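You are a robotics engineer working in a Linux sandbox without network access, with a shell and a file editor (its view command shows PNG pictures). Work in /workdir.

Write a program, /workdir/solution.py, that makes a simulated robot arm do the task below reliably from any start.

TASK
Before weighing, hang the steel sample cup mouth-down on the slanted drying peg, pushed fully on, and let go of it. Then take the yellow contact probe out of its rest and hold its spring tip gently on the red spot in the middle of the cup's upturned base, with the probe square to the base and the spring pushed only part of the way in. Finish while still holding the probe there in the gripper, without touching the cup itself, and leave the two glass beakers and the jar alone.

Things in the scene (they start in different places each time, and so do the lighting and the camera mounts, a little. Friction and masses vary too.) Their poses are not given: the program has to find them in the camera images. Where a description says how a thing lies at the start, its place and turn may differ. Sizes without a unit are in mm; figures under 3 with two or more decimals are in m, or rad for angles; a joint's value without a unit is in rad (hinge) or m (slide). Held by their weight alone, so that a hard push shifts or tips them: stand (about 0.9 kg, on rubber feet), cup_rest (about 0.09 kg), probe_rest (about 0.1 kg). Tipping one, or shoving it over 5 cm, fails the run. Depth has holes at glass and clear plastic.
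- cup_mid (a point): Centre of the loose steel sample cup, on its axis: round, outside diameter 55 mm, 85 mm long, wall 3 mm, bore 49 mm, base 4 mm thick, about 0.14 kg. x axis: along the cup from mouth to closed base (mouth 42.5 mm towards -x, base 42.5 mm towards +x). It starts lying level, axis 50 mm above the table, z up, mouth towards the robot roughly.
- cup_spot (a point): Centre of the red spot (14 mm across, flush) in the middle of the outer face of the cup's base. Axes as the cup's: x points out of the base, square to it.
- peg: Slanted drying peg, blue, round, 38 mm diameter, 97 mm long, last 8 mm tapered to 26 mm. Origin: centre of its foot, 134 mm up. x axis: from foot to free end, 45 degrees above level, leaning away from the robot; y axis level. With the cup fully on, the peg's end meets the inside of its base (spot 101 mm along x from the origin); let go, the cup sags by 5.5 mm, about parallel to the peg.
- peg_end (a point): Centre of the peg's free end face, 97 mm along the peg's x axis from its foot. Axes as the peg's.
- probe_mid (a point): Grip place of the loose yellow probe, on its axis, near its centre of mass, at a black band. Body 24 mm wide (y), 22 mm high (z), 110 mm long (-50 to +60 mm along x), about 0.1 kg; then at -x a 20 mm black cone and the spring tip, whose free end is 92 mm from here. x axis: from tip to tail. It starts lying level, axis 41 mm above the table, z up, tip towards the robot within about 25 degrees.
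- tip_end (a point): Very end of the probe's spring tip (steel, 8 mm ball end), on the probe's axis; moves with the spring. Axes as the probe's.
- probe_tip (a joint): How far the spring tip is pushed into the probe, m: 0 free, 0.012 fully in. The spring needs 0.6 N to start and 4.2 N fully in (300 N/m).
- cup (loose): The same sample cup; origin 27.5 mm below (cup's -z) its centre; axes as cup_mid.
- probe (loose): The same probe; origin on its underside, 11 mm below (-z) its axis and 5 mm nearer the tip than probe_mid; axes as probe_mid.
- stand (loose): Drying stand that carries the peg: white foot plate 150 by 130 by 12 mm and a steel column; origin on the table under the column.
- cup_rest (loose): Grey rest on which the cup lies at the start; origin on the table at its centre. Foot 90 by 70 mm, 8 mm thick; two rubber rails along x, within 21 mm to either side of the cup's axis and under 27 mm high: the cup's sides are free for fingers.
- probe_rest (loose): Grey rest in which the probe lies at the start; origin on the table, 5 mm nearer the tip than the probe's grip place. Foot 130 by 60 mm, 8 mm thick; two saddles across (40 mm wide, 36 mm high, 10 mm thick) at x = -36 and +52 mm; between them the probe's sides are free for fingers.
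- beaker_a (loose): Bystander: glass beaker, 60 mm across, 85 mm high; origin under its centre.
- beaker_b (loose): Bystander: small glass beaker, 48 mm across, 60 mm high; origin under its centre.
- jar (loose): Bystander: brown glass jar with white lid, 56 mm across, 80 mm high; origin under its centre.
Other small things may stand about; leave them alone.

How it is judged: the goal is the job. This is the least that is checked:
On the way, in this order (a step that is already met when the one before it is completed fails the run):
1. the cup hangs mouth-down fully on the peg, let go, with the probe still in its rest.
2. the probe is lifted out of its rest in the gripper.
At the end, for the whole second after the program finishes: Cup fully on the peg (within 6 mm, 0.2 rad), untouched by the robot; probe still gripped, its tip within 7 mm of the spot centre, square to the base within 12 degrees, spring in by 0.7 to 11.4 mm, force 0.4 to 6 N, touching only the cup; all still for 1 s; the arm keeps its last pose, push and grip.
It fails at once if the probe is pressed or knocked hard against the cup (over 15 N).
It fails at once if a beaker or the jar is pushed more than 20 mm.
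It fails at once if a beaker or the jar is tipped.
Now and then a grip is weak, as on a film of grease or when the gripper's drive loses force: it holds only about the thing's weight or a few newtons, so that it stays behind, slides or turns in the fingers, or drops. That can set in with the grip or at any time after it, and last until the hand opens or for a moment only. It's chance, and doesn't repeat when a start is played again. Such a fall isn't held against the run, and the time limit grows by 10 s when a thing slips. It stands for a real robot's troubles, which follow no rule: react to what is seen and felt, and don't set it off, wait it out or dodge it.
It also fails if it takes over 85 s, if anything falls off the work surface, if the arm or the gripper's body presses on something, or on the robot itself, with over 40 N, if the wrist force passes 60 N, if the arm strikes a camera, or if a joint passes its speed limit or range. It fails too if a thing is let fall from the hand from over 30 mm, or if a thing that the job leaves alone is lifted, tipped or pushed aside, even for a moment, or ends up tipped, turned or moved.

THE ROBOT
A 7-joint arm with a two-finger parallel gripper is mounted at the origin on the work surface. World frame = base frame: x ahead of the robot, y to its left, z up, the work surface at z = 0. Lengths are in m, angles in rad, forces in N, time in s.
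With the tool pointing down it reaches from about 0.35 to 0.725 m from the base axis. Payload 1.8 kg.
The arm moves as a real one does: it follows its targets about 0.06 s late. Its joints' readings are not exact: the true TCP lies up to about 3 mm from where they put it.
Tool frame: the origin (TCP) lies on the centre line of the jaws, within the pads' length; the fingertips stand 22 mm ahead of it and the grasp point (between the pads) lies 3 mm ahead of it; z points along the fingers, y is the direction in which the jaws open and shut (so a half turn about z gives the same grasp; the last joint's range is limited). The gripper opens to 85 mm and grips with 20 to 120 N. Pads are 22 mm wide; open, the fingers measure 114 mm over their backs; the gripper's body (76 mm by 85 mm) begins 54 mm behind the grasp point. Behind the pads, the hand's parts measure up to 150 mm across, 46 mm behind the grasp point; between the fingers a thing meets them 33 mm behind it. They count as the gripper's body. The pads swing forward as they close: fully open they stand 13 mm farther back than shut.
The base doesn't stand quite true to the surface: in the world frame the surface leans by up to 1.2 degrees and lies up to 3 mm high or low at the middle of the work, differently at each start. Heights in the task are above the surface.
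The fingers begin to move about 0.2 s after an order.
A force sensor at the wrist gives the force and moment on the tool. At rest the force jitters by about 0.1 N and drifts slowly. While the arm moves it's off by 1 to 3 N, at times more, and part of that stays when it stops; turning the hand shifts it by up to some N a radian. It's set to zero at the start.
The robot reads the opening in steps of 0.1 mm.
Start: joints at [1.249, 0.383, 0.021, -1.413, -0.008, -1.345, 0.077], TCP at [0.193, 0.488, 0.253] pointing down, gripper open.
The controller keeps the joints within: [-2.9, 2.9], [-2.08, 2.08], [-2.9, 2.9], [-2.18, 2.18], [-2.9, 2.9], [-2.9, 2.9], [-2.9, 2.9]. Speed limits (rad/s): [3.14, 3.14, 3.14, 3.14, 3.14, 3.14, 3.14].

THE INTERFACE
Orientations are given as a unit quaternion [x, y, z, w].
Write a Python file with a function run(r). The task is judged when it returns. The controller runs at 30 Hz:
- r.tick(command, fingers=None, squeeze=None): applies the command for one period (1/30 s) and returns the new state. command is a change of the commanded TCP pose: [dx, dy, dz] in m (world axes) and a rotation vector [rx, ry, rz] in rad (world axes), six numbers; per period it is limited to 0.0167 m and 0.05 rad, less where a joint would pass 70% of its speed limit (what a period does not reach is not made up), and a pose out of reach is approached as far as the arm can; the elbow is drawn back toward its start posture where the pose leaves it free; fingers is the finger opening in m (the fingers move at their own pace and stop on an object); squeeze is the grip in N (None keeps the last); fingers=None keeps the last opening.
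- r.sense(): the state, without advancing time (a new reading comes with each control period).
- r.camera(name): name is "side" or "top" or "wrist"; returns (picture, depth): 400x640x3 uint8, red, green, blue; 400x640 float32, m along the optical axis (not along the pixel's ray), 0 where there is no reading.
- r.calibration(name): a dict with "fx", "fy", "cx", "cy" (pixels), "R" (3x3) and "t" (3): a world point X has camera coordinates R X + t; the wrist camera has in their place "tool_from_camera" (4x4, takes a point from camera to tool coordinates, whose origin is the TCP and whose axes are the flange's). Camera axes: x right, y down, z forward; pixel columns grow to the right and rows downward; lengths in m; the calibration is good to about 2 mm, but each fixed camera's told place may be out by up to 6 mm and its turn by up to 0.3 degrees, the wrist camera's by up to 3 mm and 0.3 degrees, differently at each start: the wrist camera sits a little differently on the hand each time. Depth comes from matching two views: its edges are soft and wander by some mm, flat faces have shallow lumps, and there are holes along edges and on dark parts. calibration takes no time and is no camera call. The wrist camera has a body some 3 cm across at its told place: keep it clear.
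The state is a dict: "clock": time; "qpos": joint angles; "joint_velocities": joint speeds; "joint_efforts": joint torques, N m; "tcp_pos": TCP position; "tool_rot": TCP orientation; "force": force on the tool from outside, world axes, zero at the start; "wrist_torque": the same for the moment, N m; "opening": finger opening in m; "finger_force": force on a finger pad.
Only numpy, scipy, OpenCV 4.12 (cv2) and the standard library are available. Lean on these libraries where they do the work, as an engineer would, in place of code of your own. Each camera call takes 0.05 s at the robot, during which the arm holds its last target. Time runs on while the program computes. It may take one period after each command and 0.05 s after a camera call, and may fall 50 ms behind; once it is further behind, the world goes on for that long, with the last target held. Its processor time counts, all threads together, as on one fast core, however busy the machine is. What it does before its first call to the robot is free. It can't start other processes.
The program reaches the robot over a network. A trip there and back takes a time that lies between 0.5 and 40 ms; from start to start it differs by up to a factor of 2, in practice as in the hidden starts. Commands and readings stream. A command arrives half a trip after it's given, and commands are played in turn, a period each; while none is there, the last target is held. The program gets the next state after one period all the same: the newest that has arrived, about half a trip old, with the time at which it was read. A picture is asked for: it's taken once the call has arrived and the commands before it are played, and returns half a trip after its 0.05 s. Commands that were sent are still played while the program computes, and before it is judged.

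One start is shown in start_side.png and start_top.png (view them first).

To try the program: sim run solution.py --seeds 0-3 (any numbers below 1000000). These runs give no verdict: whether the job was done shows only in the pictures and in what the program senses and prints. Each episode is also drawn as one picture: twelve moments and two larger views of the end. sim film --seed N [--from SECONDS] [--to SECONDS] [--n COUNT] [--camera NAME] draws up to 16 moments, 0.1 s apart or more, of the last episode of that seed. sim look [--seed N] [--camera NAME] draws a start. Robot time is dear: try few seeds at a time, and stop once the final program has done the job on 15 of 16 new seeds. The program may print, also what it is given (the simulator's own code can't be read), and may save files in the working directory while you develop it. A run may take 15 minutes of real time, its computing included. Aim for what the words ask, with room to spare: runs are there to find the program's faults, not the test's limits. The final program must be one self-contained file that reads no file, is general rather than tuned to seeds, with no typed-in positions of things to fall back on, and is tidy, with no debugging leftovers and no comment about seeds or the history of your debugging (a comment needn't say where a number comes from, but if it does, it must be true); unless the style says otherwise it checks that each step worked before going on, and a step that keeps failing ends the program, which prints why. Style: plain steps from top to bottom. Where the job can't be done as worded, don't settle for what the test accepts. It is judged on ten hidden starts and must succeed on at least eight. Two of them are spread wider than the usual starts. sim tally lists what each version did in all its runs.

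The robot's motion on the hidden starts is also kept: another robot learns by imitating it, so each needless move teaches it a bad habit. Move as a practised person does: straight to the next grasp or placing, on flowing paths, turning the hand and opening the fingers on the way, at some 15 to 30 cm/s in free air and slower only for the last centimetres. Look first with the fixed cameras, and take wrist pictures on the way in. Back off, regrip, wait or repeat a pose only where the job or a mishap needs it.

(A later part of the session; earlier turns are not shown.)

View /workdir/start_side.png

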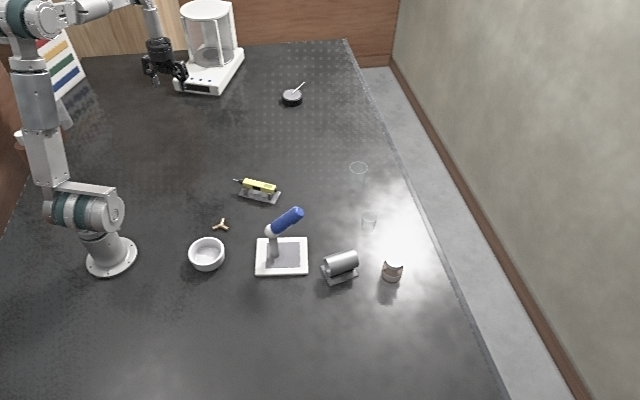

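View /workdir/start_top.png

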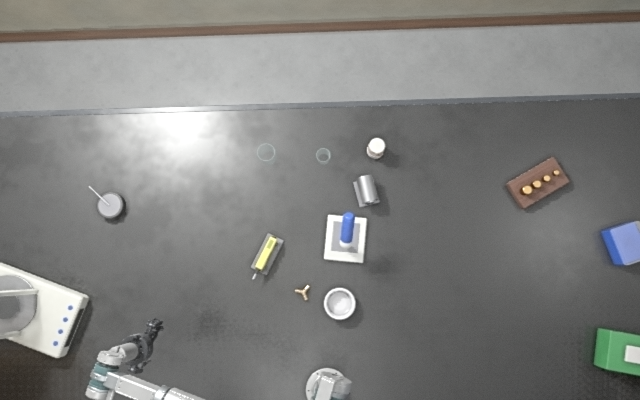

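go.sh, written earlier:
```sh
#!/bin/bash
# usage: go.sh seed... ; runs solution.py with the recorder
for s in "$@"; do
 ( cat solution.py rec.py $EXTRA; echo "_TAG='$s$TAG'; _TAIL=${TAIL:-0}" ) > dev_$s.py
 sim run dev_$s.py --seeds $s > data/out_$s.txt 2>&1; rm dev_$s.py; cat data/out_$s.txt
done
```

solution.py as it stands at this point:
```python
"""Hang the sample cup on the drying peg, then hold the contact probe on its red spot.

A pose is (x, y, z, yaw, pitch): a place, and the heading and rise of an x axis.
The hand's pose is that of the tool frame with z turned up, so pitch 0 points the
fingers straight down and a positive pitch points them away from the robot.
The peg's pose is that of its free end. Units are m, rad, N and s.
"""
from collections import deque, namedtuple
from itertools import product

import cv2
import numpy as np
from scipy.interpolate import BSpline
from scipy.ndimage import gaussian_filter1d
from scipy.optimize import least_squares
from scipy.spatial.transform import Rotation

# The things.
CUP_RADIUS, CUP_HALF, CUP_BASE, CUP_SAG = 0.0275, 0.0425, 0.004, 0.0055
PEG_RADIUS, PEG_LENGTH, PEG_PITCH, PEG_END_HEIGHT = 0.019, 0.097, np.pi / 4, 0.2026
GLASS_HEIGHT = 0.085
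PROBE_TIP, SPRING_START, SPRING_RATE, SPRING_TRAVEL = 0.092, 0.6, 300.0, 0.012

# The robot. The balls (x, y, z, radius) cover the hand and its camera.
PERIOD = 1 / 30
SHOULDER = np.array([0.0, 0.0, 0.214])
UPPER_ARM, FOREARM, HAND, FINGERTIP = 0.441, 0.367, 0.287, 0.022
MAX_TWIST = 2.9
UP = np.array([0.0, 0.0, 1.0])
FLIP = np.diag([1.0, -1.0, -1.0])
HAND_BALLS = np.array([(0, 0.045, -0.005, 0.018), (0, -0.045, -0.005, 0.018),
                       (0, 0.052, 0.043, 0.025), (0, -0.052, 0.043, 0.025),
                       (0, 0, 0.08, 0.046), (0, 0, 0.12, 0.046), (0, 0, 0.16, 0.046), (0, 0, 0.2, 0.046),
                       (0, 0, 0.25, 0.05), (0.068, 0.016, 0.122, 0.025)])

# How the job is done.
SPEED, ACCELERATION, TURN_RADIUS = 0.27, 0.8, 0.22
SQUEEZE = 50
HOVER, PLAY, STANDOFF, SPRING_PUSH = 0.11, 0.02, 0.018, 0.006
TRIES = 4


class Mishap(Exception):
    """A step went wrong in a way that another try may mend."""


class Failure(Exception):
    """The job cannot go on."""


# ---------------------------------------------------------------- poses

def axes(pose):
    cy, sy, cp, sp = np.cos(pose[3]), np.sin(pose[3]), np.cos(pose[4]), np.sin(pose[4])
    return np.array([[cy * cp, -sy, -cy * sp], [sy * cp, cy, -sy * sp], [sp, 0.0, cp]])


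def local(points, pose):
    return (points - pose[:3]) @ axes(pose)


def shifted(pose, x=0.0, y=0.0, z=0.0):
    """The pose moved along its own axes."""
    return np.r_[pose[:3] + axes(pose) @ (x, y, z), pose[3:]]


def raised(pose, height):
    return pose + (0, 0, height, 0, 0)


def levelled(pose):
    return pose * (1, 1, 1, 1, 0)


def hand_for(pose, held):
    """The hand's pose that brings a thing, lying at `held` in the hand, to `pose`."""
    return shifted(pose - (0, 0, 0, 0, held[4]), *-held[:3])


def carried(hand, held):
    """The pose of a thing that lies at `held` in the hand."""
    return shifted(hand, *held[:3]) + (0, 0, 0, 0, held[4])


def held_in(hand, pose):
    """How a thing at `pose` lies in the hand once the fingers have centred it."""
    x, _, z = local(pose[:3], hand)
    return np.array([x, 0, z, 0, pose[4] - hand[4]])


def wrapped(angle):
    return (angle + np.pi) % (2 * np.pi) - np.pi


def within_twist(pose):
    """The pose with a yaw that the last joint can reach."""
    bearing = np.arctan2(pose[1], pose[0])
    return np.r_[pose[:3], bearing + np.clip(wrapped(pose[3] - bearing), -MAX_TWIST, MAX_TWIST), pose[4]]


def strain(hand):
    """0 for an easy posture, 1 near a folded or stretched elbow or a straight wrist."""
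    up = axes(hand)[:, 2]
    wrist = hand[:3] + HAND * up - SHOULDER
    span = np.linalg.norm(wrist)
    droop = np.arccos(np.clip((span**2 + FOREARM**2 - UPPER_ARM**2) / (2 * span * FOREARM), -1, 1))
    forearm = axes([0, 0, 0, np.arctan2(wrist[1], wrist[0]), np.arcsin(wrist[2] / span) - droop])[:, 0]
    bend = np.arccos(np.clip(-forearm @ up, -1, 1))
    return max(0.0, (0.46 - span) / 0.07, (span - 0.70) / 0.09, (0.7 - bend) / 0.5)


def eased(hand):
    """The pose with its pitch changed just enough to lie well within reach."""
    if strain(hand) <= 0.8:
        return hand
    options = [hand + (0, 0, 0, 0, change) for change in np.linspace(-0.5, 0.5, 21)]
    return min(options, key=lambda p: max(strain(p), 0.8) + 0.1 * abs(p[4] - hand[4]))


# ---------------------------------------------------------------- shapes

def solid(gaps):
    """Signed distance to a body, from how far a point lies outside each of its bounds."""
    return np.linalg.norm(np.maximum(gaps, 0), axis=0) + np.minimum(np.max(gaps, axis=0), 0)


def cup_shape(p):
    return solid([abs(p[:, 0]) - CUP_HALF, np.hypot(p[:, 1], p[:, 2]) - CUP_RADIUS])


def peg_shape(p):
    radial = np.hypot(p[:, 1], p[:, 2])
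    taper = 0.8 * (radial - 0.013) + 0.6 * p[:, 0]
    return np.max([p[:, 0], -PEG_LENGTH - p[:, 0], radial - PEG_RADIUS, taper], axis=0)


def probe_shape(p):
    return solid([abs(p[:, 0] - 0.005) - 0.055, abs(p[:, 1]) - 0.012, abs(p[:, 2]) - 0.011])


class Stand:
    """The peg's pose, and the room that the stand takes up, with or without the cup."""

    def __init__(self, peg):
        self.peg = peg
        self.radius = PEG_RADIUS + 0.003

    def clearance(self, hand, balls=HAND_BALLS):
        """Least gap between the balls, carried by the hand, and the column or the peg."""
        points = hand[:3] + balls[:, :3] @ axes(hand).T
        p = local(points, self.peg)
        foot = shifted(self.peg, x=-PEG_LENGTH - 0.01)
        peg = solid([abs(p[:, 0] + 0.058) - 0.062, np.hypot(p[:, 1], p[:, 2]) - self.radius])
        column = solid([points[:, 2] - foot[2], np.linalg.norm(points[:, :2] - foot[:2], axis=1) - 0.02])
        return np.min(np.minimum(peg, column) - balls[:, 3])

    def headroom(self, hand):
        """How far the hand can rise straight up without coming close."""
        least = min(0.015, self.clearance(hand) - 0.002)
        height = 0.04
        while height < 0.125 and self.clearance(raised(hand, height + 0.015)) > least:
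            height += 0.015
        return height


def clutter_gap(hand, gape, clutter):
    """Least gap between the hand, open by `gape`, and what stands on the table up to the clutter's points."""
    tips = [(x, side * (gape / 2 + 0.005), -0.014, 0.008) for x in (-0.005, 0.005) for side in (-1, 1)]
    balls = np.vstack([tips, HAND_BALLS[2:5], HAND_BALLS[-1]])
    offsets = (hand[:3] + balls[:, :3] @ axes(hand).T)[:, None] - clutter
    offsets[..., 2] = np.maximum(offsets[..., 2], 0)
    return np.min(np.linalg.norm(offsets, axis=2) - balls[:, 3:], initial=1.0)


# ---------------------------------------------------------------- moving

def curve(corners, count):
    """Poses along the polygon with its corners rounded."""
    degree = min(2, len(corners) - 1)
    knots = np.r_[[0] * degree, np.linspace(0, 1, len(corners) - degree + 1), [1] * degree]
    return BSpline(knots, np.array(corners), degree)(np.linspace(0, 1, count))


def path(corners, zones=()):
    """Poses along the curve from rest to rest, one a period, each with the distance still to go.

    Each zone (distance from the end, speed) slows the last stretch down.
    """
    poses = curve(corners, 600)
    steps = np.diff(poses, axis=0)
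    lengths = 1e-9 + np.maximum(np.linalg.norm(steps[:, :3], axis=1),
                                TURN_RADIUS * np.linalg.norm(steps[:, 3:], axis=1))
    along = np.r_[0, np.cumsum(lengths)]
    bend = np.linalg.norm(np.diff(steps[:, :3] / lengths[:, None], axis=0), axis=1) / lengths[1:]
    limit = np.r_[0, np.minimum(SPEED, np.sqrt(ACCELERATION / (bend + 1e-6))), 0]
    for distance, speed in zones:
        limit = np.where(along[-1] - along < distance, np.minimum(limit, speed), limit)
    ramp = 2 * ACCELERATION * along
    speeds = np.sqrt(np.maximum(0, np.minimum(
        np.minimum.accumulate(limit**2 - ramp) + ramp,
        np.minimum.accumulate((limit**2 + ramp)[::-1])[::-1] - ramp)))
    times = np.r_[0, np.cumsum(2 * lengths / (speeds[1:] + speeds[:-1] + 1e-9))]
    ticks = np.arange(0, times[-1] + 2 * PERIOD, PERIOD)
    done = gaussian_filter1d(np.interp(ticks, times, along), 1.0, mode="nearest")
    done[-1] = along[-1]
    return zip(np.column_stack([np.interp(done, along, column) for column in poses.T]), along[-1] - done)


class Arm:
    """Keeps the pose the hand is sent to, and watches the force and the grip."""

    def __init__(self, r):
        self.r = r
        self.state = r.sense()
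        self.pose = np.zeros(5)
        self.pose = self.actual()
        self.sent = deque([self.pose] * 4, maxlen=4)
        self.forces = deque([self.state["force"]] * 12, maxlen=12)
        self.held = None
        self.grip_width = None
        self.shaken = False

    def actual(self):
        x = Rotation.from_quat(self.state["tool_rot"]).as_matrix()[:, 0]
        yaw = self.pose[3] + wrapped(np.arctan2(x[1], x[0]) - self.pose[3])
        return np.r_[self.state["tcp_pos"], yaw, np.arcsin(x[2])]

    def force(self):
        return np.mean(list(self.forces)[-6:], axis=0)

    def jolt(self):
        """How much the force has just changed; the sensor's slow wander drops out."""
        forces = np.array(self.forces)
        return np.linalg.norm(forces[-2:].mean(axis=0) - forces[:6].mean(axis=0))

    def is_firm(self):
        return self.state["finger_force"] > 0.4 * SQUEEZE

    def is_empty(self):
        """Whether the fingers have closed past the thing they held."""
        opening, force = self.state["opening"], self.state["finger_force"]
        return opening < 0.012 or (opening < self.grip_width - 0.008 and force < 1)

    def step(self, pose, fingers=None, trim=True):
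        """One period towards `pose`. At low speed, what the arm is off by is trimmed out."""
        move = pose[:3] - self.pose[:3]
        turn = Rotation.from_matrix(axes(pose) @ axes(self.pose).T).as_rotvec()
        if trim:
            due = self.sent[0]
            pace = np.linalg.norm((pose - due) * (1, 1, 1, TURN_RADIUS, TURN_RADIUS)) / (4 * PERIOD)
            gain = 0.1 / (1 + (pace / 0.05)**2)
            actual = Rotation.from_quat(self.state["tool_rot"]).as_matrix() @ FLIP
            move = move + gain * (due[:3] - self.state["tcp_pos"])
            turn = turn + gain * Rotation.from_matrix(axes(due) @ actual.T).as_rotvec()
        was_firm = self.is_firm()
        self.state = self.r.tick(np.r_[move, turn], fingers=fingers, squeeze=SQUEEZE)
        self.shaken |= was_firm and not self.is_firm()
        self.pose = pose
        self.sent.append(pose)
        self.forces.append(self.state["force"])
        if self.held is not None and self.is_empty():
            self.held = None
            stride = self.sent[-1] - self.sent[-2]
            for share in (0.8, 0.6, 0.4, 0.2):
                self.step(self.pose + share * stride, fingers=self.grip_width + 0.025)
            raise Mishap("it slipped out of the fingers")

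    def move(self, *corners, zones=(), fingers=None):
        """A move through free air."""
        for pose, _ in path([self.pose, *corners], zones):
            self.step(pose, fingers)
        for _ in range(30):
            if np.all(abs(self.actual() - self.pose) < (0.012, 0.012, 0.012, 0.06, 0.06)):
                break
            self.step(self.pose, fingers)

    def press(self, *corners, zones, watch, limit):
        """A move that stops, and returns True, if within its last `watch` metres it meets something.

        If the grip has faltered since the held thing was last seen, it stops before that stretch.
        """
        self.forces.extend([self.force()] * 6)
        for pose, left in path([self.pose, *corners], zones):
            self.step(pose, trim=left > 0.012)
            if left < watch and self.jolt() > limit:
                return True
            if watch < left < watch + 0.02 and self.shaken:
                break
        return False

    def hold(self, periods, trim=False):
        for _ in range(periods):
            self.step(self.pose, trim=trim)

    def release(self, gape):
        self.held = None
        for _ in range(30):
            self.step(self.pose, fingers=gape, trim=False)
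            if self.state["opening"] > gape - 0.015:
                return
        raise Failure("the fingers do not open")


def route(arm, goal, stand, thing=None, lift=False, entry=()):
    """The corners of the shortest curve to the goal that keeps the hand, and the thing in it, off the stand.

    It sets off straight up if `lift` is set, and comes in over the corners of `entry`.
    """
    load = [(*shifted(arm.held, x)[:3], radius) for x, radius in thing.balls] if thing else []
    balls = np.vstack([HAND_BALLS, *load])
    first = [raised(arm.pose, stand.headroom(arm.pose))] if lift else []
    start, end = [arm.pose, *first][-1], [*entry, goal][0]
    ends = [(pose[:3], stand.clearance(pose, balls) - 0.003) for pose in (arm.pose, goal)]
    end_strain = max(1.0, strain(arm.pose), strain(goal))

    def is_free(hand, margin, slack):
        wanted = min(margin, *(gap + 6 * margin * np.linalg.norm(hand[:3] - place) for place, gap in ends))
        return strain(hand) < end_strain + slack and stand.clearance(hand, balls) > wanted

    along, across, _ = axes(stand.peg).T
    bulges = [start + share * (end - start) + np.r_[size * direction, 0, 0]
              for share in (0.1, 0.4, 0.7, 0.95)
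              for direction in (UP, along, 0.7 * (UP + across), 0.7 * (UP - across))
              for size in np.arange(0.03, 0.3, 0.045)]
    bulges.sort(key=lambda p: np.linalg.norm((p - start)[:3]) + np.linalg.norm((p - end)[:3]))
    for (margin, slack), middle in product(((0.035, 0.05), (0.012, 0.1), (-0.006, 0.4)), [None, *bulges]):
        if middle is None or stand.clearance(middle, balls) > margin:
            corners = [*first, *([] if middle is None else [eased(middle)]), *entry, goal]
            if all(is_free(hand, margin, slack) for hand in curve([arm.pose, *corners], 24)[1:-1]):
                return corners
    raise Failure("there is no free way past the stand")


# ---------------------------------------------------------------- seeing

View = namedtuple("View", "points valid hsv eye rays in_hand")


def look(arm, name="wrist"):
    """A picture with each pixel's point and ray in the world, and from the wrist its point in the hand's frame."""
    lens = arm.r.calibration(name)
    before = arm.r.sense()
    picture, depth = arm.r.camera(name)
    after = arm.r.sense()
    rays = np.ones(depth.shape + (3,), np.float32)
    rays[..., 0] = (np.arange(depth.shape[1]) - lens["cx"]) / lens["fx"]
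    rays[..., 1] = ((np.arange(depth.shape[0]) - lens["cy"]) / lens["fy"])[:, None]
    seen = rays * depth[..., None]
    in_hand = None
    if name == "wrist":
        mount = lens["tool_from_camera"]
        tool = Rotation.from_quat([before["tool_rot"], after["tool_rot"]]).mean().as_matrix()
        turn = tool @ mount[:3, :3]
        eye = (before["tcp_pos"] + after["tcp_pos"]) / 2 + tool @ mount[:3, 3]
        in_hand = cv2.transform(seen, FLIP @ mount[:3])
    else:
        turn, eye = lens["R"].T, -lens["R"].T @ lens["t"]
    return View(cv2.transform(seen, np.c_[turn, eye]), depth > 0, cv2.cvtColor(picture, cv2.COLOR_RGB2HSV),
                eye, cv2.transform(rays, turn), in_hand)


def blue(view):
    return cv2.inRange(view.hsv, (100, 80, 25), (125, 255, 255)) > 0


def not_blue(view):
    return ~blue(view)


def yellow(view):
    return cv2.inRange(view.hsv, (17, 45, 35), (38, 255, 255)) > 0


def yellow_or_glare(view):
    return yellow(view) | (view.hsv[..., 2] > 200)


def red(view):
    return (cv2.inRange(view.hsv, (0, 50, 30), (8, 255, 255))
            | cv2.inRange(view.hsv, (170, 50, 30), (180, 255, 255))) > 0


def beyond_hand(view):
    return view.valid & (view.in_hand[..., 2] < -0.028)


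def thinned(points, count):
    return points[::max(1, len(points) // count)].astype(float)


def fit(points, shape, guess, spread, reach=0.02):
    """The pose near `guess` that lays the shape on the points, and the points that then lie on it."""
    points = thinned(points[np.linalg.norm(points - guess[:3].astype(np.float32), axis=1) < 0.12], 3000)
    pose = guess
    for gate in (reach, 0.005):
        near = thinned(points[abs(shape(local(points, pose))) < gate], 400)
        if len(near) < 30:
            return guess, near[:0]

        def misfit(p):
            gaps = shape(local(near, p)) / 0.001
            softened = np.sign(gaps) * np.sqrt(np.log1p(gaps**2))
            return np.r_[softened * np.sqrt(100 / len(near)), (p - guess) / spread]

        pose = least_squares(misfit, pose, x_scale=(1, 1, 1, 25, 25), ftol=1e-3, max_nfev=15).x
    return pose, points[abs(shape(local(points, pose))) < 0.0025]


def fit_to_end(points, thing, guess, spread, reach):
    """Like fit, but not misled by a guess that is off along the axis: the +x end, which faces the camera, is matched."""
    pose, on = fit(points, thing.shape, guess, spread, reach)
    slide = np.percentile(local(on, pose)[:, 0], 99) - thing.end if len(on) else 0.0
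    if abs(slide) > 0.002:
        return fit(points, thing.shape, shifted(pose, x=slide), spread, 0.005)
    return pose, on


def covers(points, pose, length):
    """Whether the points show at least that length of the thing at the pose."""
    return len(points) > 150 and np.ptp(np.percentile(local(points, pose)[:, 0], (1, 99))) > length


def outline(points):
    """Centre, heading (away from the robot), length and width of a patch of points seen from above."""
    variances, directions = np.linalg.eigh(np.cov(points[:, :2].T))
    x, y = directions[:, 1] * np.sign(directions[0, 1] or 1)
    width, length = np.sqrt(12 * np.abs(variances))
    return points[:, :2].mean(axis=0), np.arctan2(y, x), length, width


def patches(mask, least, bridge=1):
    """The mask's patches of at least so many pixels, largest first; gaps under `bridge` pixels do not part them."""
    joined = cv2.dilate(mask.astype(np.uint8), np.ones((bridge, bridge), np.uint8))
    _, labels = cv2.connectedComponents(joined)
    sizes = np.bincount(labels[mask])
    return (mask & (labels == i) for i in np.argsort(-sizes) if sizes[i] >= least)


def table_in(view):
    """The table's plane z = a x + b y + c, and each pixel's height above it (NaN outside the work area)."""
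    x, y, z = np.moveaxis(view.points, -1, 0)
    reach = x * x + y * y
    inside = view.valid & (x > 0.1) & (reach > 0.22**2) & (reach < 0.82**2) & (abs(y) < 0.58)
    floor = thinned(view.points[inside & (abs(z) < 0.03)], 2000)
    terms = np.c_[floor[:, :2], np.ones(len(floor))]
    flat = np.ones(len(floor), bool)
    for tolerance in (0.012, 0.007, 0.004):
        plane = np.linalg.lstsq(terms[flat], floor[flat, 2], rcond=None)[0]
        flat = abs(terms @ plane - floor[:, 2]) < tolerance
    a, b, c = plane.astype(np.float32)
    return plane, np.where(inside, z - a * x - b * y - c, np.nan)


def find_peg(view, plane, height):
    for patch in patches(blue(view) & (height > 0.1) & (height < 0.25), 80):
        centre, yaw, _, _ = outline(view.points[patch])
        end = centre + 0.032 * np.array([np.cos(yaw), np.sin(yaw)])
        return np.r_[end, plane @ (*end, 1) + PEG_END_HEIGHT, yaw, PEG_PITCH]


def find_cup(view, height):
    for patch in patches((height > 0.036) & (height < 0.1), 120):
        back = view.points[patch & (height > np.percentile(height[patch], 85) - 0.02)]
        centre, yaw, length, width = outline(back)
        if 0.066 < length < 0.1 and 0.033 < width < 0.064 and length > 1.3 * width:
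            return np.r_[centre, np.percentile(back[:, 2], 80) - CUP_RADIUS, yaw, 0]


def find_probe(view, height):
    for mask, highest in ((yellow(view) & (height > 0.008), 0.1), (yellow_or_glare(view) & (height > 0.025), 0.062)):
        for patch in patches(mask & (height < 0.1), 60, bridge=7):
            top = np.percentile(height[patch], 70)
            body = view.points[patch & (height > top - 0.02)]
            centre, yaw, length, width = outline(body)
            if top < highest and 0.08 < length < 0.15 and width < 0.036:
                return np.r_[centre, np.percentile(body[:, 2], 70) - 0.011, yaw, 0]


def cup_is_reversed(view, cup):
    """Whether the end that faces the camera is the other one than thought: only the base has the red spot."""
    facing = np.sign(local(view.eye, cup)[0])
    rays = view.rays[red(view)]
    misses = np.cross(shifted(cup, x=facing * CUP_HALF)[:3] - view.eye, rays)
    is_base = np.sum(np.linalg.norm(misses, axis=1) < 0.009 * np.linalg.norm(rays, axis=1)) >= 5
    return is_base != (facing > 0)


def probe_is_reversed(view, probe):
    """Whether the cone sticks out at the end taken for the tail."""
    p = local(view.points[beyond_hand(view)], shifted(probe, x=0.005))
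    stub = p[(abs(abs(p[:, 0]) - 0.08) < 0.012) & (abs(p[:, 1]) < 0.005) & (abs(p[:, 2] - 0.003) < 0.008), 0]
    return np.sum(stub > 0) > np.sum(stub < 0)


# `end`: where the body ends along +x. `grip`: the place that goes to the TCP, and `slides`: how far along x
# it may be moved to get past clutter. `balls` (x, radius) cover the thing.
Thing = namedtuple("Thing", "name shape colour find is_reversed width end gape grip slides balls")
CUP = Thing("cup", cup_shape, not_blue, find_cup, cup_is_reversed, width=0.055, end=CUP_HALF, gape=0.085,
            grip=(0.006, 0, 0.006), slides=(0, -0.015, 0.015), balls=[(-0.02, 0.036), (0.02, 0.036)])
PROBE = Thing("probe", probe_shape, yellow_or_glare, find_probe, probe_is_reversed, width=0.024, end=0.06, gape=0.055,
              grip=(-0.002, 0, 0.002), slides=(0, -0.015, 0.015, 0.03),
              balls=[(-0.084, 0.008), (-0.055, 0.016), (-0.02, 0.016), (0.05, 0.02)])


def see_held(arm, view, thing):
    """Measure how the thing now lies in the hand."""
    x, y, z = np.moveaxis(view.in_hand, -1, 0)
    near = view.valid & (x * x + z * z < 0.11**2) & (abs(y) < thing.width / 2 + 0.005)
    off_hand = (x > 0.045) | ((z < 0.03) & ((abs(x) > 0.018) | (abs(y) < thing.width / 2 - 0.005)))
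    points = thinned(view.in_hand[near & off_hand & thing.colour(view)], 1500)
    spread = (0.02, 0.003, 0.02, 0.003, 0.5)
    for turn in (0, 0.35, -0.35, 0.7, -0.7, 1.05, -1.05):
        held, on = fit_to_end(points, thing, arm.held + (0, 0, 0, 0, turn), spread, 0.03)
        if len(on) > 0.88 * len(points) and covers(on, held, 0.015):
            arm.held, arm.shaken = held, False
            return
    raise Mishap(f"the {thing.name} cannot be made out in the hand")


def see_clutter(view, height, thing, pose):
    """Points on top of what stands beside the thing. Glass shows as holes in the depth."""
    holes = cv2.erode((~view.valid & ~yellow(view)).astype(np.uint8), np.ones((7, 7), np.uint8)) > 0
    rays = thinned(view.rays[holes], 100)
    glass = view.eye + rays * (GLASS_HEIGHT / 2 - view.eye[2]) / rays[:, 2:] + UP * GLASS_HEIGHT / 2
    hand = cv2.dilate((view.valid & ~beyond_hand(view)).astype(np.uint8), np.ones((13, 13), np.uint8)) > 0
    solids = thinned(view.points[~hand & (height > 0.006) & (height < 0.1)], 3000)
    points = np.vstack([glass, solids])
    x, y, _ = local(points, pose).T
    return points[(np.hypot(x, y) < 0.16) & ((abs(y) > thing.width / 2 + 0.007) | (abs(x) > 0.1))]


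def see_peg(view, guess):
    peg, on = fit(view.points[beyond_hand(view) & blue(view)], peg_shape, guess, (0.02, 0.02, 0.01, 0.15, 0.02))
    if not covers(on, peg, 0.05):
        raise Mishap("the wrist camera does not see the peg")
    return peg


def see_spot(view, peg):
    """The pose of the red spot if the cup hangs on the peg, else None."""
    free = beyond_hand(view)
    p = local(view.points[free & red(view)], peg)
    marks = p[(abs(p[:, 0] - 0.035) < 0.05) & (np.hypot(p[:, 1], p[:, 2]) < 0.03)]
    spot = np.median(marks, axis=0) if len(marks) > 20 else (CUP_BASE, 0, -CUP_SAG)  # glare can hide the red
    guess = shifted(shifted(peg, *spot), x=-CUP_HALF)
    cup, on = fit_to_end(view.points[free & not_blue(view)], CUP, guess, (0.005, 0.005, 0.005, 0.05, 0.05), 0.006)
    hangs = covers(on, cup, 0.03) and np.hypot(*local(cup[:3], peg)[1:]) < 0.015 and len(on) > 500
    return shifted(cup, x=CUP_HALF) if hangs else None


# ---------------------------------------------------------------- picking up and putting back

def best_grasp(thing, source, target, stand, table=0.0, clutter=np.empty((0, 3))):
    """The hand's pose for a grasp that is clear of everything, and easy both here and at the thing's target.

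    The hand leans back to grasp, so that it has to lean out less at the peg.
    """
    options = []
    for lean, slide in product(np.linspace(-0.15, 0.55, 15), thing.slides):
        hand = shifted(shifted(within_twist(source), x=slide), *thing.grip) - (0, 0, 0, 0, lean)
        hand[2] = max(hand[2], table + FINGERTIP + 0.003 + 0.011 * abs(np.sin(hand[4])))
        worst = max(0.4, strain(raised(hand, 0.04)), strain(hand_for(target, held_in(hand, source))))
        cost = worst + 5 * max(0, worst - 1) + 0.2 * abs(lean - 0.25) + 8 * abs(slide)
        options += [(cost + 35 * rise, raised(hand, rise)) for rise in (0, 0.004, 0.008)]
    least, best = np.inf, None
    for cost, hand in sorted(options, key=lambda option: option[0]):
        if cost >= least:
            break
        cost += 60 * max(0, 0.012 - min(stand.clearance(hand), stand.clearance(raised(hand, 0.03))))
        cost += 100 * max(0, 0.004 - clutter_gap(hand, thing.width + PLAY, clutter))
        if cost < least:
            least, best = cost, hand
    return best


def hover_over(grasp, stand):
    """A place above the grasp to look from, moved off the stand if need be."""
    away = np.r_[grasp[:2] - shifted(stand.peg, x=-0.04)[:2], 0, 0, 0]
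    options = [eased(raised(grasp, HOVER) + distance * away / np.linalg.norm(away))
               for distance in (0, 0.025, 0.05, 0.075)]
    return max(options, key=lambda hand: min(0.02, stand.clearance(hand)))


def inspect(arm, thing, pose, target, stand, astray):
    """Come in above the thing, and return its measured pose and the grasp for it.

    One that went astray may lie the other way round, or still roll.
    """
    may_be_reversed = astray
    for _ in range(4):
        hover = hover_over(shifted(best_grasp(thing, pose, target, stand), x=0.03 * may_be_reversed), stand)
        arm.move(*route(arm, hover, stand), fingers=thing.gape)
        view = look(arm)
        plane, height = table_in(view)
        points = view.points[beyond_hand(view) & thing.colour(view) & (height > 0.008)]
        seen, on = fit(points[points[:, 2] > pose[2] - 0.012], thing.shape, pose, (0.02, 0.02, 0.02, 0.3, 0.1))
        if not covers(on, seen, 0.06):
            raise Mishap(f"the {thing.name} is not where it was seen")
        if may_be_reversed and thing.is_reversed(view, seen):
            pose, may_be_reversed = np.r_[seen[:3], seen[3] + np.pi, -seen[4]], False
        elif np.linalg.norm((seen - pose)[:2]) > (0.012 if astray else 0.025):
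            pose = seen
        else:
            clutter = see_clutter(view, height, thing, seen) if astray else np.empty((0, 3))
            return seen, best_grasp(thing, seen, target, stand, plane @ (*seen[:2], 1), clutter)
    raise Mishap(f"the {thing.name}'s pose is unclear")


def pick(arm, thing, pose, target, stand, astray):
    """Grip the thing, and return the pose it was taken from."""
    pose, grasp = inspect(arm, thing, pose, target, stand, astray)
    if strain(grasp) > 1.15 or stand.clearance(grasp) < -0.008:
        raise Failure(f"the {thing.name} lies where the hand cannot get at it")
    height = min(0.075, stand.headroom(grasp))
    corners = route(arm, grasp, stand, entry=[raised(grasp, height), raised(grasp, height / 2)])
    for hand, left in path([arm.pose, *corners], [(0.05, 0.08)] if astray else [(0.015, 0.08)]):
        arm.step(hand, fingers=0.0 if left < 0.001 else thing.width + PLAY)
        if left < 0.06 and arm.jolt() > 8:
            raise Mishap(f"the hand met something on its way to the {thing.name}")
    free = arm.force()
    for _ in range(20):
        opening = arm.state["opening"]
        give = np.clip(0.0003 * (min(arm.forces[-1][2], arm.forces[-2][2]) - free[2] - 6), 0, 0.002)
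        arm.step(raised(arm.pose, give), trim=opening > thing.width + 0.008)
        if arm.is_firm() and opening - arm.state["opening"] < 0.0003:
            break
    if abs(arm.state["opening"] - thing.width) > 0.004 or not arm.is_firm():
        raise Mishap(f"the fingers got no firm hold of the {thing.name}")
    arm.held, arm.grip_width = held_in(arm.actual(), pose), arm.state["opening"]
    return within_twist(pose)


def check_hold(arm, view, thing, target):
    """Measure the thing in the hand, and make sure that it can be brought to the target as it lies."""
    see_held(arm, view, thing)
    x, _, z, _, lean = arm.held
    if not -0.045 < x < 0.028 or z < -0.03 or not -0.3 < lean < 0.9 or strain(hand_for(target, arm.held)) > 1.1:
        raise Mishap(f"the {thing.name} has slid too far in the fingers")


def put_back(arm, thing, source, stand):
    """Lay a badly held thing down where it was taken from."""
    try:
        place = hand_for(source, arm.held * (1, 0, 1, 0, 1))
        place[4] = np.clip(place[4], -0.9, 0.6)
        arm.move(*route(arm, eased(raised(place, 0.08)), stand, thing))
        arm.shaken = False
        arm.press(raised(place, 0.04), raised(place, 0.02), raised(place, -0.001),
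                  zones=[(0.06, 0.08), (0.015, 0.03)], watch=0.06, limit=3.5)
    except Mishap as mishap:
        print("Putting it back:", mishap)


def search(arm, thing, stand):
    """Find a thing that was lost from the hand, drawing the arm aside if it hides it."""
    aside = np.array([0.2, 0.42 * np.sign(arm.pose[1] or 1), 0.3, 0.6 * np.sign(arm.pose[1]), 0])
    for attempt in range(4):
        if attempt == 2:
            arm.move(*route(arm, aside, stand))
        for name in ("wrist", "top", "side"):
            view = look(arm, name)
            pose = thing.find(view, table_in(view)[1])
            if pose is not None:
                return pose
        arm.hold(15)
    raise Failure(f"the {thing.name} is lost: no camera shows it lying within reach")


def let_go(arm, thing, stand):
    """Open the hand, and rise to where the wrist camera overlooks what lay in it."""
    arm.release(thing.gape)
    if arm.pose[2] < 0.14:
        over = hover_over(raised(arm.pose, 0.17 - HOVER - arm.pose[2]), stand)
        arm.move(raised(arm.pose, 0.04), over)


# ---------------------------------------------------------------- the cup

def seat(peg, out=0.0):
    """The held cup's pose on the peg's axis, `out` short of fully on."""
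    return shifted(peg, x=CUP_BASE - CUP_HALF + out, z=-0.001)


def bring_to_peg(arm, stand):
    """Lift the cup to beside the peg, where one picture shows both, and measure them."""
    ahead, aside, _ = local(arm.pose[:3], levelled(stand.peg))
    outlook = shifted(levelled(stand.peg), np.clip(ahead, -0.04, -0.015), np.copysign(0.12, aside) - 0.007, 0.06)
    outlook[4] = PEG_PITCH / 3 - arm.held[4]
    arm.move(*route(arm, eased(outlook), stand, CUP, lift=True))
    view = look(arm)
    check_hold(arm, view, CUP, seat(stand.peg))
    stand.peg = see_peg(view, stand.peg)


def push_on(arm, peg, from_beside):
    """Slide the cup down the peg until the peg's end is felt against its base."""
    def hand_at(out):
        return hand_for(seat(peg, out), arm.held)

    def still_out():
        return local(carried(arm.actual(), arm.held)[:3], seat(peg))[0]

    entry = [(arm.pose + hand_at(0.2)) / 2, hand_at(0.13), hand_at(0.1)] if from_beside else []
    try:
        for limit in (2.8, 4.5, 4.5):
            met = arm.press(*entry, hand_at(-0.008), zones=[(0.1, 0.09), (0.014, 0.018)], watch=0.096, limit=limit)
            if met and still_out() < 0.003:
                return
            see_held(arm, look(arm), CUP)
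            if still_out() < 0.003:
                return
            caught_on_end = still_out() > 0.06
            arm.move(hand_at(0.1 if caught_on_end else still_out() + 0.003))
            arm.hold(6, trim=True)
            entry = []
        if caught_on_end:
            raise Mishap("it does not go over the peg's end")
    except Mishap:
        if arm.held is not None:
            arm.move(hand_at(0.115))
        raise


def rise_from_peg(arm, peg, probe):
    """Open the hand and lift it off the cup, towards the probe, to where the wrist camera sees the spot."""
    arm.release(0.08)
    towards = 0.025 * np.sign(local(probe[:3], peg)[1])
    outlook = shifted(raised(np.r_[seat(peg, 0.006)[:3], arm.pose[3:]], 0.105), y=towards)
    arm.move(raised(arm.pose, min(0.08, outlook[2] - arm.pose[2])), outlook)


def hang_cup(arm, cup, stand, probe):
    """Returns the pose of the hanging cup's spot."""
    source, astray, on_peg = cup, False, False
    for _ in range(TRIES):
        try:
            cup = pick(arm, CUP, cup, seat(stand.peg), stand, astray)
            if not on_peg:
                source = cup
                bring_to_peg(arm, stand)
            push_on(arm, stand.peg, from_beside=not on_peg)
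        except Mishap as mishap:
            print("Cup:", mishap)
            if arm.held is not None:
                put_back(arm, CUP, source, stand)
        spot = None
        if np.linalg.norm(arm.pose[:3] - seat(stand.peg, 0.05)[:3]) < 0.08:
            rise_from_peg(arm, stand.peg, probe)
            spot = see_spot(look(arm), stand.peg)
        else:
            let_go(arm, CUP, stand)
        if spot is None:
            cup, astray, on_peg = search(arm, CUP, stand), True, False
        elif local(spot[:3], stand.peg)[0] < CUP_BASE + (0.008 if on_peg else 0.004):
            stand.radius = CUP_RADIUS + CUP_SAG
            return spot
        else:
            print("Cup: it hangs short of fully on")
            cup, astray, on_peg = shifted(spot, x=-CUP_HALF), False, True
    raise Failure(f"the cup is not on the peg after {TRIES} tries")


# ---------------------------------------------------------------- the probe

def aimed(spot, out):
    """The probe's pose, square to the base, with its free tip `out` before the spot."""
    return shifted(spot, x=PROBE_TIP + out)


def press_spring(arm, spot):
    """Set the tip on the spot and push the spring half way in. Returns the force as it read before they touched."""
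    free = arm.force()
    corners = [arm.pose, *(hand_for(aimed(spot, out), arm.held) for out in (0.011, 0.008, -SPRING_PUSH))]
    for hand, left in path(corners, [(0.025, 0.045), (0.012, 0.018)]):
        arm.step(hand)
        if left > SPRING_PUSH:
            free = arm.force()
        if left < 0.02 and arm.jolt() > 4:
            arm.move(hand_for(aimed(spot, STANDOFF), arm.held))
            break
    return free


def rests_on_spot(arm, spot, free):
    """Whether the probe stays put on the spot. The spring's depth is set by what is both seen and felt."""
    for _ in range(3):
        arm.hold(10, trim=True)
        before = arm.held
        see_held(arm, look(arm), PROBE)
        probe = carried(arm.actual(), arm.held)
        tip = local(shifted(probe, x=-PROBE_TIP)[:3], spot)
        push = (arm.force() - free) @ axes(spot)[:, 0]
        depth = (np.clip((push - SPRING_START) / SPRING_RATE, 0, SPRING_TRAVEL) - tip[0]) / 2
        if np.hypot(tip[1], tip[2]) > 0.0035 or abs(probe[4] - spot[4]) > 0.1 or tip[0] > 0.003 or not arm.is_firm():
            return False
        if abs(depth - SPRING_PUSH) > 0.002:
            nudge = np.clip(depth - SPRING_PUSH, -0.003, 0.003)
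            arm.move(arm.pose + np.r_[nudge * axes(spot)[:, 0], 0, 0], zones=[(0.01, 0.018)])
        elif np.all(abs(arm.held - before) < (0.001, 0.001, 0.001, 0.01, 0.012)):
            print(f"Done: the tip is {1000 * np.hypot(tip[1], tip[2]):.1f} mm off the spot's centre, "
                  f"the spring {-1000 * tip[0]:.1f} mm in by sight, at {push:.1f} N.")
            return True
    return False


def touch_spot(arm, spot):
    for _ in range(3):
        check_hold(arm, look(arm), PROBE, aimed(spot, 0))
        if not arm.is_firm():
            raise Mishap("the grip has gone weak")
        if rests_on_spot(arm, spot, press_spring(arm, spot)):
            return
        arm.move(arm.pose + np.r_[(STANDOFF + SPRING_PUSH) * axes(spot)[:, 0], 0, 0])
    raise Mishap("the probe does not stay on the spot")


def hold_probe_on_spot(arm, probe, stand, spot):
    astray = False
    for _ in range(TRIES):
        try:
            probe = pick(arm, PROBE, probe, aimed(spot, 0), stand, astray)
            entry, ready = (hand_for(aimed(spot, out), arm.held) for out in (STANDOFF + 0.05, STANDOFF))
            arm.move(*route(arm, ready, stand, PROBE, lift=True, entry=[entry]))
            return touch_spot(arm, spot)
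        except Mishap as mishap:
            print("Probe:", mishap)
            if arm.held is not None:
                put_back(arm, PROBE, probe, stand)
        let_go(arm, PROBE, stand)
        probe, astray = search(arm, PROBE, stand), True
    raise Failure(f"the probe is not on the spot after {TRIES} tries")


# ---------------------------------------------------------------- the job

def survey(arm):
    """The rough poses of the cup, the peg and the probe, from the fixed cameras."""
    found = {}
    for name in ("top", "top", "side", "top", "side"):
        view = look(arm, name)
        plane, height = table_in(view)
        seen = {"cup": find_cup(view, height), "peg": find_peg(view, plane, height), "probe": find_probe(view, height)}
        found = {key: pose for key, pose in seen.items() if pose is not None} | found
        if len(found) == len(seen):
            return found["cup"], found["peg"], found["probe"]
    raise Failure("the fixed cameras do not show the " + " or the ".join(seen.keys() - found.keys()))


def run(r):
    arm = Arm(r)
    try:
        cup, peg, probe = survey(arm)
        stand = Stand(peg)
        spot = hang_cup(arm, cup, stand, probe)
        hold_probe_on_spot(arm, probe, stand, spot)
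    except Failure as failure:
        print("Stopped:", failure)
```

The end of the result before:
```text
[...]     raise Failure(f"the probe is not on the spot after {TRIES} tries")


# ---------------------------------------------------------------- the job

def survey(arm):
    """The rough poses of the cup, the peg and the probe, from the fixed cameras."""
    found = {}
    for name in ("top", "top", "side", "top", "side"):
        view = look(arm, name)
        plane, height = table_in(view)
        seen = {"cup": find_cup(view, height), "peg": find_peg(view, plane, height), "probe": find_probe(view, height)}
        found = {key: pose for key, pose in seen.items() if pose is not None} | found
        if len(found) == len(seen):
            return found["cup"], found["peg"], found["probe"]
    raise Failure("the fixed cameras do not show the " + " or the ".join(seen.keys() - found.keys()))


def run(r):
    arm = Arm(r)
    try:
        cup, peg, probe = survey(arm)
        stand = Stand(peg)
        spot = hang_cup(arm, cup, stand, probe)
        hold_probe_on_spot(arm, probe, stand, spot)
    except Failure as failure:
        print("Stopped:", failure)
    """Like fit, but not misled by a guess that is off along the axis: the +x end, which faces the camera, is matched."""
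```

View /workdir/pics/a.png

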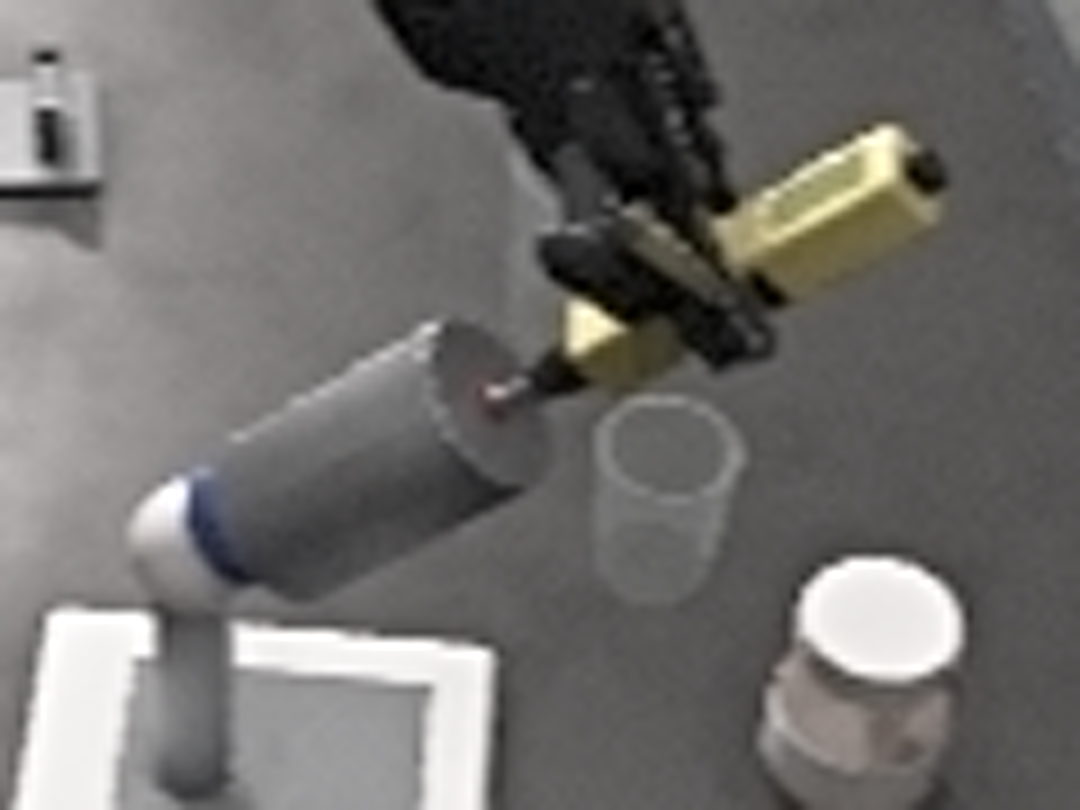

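```bash
cd /workdir; python3 - <<'E'
exec(open('ed.py').read())
rep('''"""Like fit, but not misled by a guess that is off along the axis: the +x end, which faces the camera, is matched."""''','''"""Like fit, but also matches the +x end, which faces the camera, if the guess is off along the axis."""''')
rep("if abs(slide) > 0.002:","if abs(slide) > 0.0012:")
rep("strain(hand_for(target, arm.held)) > 1.1:","strain(hand_for(target, arm.held)) > 1.2:")
rep('''        self.held = None
        self.grip_width = None
        self.shaken = False
''','''        self.held = None  # the gripped thing's pose in the hand
        self.grip_width = None
        self.shaken = False  # the grip has faltered since that pose was measured
''')
rep('''        self.pose = np.zeros(5)
        self.pose = self.actual()
''','''        self.pose = self.actual(near_yaw=0.0)
''')
rep('''    def actual(self):
        x = Rotation.from_quat(self.state["tool_rot"]).as_matrix()[:, 0]
        yaw = self.pose[3] + wrapped(np.arctan2(x[1], x[0]) - self.pose[3])
''','''    def actual(self, near_yaw=None):
        """The hand's pose as it is read."""
        near_yaw = self.pose[3] if near_yaw is None else near_yaw
        x = Rotation.from_quat(self.state["tool_rot"]).as_matrix()[:, 0]
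        yaw = near_yaw + wrapped(np.arctan2(x[1], x[0]) - near_yaw)
''')
between("def press_spring","def hold_probe_on_spot",'''def along_axis(arm, spot, distance, zones=()):
    arm.move(arm.pose + np.r_[distance * axes(spot)[:, 0], 0, 0], zones=zones)


def press_spring(arm, spot):
    """Set the tip on the spot and push the spring half way in.

    Returns the force as it read before they touched, or None if the probe met something hard.
    """
    free = arm.force()
    corners = [arm.pose, *(hand_for(aimed(spot, out), arm.held) for out in (0.011, 0.008, -SPRING_PUSH))]
    for hand, left in path(corners, [(0.025, 0.045), (0.012, 0.018)]):
        arm.step(hand)
        if left > SPRING_PUSH:
            free = arm.force()
        if left < 0.02 and arm.jolt() > 4:
            return None
    return free


def settle_on_spot(arm, spot, free):
    """Set the spring's depth by what is both seen and felt, and see that the probe stays put.

    Returns whether it rests on the spot, and how often it slid in the fingers.
    """
    slides = 0
    for _ in range(3):
        arm.hold(10, trim=True)
        before = arm.held
        see_held(arm, look(arm), PROBE)
        slid = np.any(abs(arm.held - before) > (0.0012, 0.002, 0.001, 0.02, 0.015))
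        slides += int(slid)
        probe = carried(arm.actual(), arm.held)
        tip = local(shifted(probe, x=-PROBE_TIP)[:3], spot)
        miss, push = np.hypot(tip[1], tip[2]), (arm.force() - free) @ axes(spot)[:, 0]
        if miss > 0.0035 or abs(probe[4] - spot[4]) > 0.1 or tip[0] > 0.003 or slides > 1 or not arm.is_firm():
            break
        depth = (np.clip((push - SPRING_START) / SPRING_RATE, 0, SPRING_TRAVEL) - tip[0]) / 2
        if abs(depth - SPRING_PUSH) > 0.002:
            along_axis(arm, spot, np.clip(depth - SPRING_PUSH, -0.003, 0.003), zones=[(0.01, 0.018)])
        elif not slid:
            print(f"Done: the tip is {1000 * miss:.1f} mm off the spot's centre, "
                  f"the spring {-1000 * tip[0]:.1f} mm in by sight, at {push:.1f} N.")
            return True, slides
    return False, slides


def touch_spot(arm, spot):
    slides = 0
    for _ in range(3):
        check_hold(arm, look(arm), PROBE, aimed(spot, 0))
        if slides > 1 or not arm.is_firm():
            raise Mishap("the grip has gone weak")
        free = press_spring(arm, spot)
        if free is not None:
            rests, more_slides = settle_on_spot(arm, spot, free)
            if rests:
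                return
            slides += more_slides
        along_axis(arm, spot, STANDOFF + SPRING_PUSH)
    raise Mishap("it does not stay on the spot")


''')
save()
E
cp solution.py keep.py
sed -i 's/0.2 \* abs(lean - 0.25)/9 * abs(lean - 0.55)/' solution.py; TAG=a EXTRA=trace.py ./go.sh 10
cp keep.py solution.py; sed -i 's/0.2 \* abs(lean - 0.25)/9 * abs(lean + 0.05)/' solution.py; TAG=a EXTRA=trace.py ./go.sh 5; cp keep.py solution.py; python3 show.py 10a
```

View /workdir/pics/a.png

```text
seed 10: ran (18.34 s)
  peaks (forces smoothed over 0.04 s; joint_speed as a share of its limit): {'wrist_N': 2.91, 'joint_speed': 0.34}
  printed:
        survey [array([ 0.459, -0.293,  0.051, -0.238,  0.   ]), array([ 0.564, -0.058,  0.205, -0.205,  0.785]), array([ 0.467,  0.193,  0.045, -0.107,  0.   ])]
        inspect ('3.6', 'cup', array([ 0.4589, -0.2959,  0.0495, -0.1959, -0.0105]), array([-0.0006, -0.0026, -0.0011,  0.0417, -0.0105]), array([-0.002,  0.   , -0.008,  0.   ,  0.55 ]), 'clear 0.163')
        held 6.2 cup [-0.0003  0.0013 -0.0007 -0.0002 -0.0006]
        see_peg (array([ 0.5722, -0.0574,  0.2037, -0.1742,  0.7736]), array([ 0.0086,  0.0005, -0.0018,  0.0304, -0.0118]))
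        push_on (array([-0.0002, -0.0029, -0.0009]), 3.1)
        see_spot (array([ 0.0046, -0.0001, -0.0056]), array([-0.   ,  0.003]))
        inspect ('11.8', 'probe', array([ 0.4657,  0.1947,  0.0456, -0.0158, -0.0105]), array([-0.0015,  0.0016,  0.0004,  0.091 , -0.0105]), array([ 0.003,  0.   , -0.001,  0.   ,  0.55 ]), 'clear 0.132')
        held 15.5 probe [-0.0004  0.001  -0.0007  0.0001 -0.0034]
        held 17.0 probe [ 0.0001  0.0001  0.     -0.0002  0.003 ]
    Done: the tip is 0.3 mm off the spot's centre, the spring 5.8 mm in by sight, at 2.1 N.
    end clock 17.0417
seed 10 drawn, picture: /workdir/pics/film_29_10.png
1 run
seed 5: ran (16.87 s)
  peaks (forces smoothed over 0.04 s; joint_speed as a share of its limit): {'wrist_N': 5.21, 'joint_speed': 0.44}
  printed:
        survey [array([ 0.445,  0.34 ,  0.054, -0.21 ,  0.   ]), array([ 0.697,  0.067,  0.203, -0.147,  0.785]), array([ 0.58 , -0.197,  0.032, -0.304,  0.   ])]
        inspect ('1.7', 'cup', array([ 0.4487,  0.3445,  0.0532, -0.2464, -0.0033]), array([ 0.0032,  0.0049, -0.0008, -0.0367, -0.0033]), array([-0.006,  0.   , -0.006,  0.   , -0.05 ]), 'clear 0.233')
        held 4.8 cup [ 0.0003 -0.0013 -0.0003 -0.      0.0017]
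        see_peg (array([ 0.7066,  0.0688,  0.2034, -0.1131,  0.7866]), array([0.0093, 0.0018, 0.0004, 0.0335, 0.0012]))
        push_on (array([-0.0003,  0.    ,  0.0005]), 2.8)
        see_spot (array([ 0.0041,  0.0005, -0.0034]), array([-0.003, -0.003]))
        inspect ('10.4', 'probe', array([ 0.5875, -0.2008,  0.0364, -0.33  , -0.0023]), array([ 0.0077, -0.004 ,  0.004 , -0.0259, -0.0023]), array([ 0.002,  0.   , -0.002,  0.   , -0.05 ]), 'clear 0.175')
        held 14.0 probe [ 0.0003 -0.0016 -0.0002 -0.0001 -0.0001]
        held 15.5 probe [-0.0004 -0.0003  0.0001 -0.0001  0.0015]
    Done: the tip is 1.1 mm off the spot's centre, the spring 5.8 mm in by sight, at 1.8 N.
    end clock 15.5583
seed 5 drawn, picture: /workdir/pics/film_30_5.png
1 run
```

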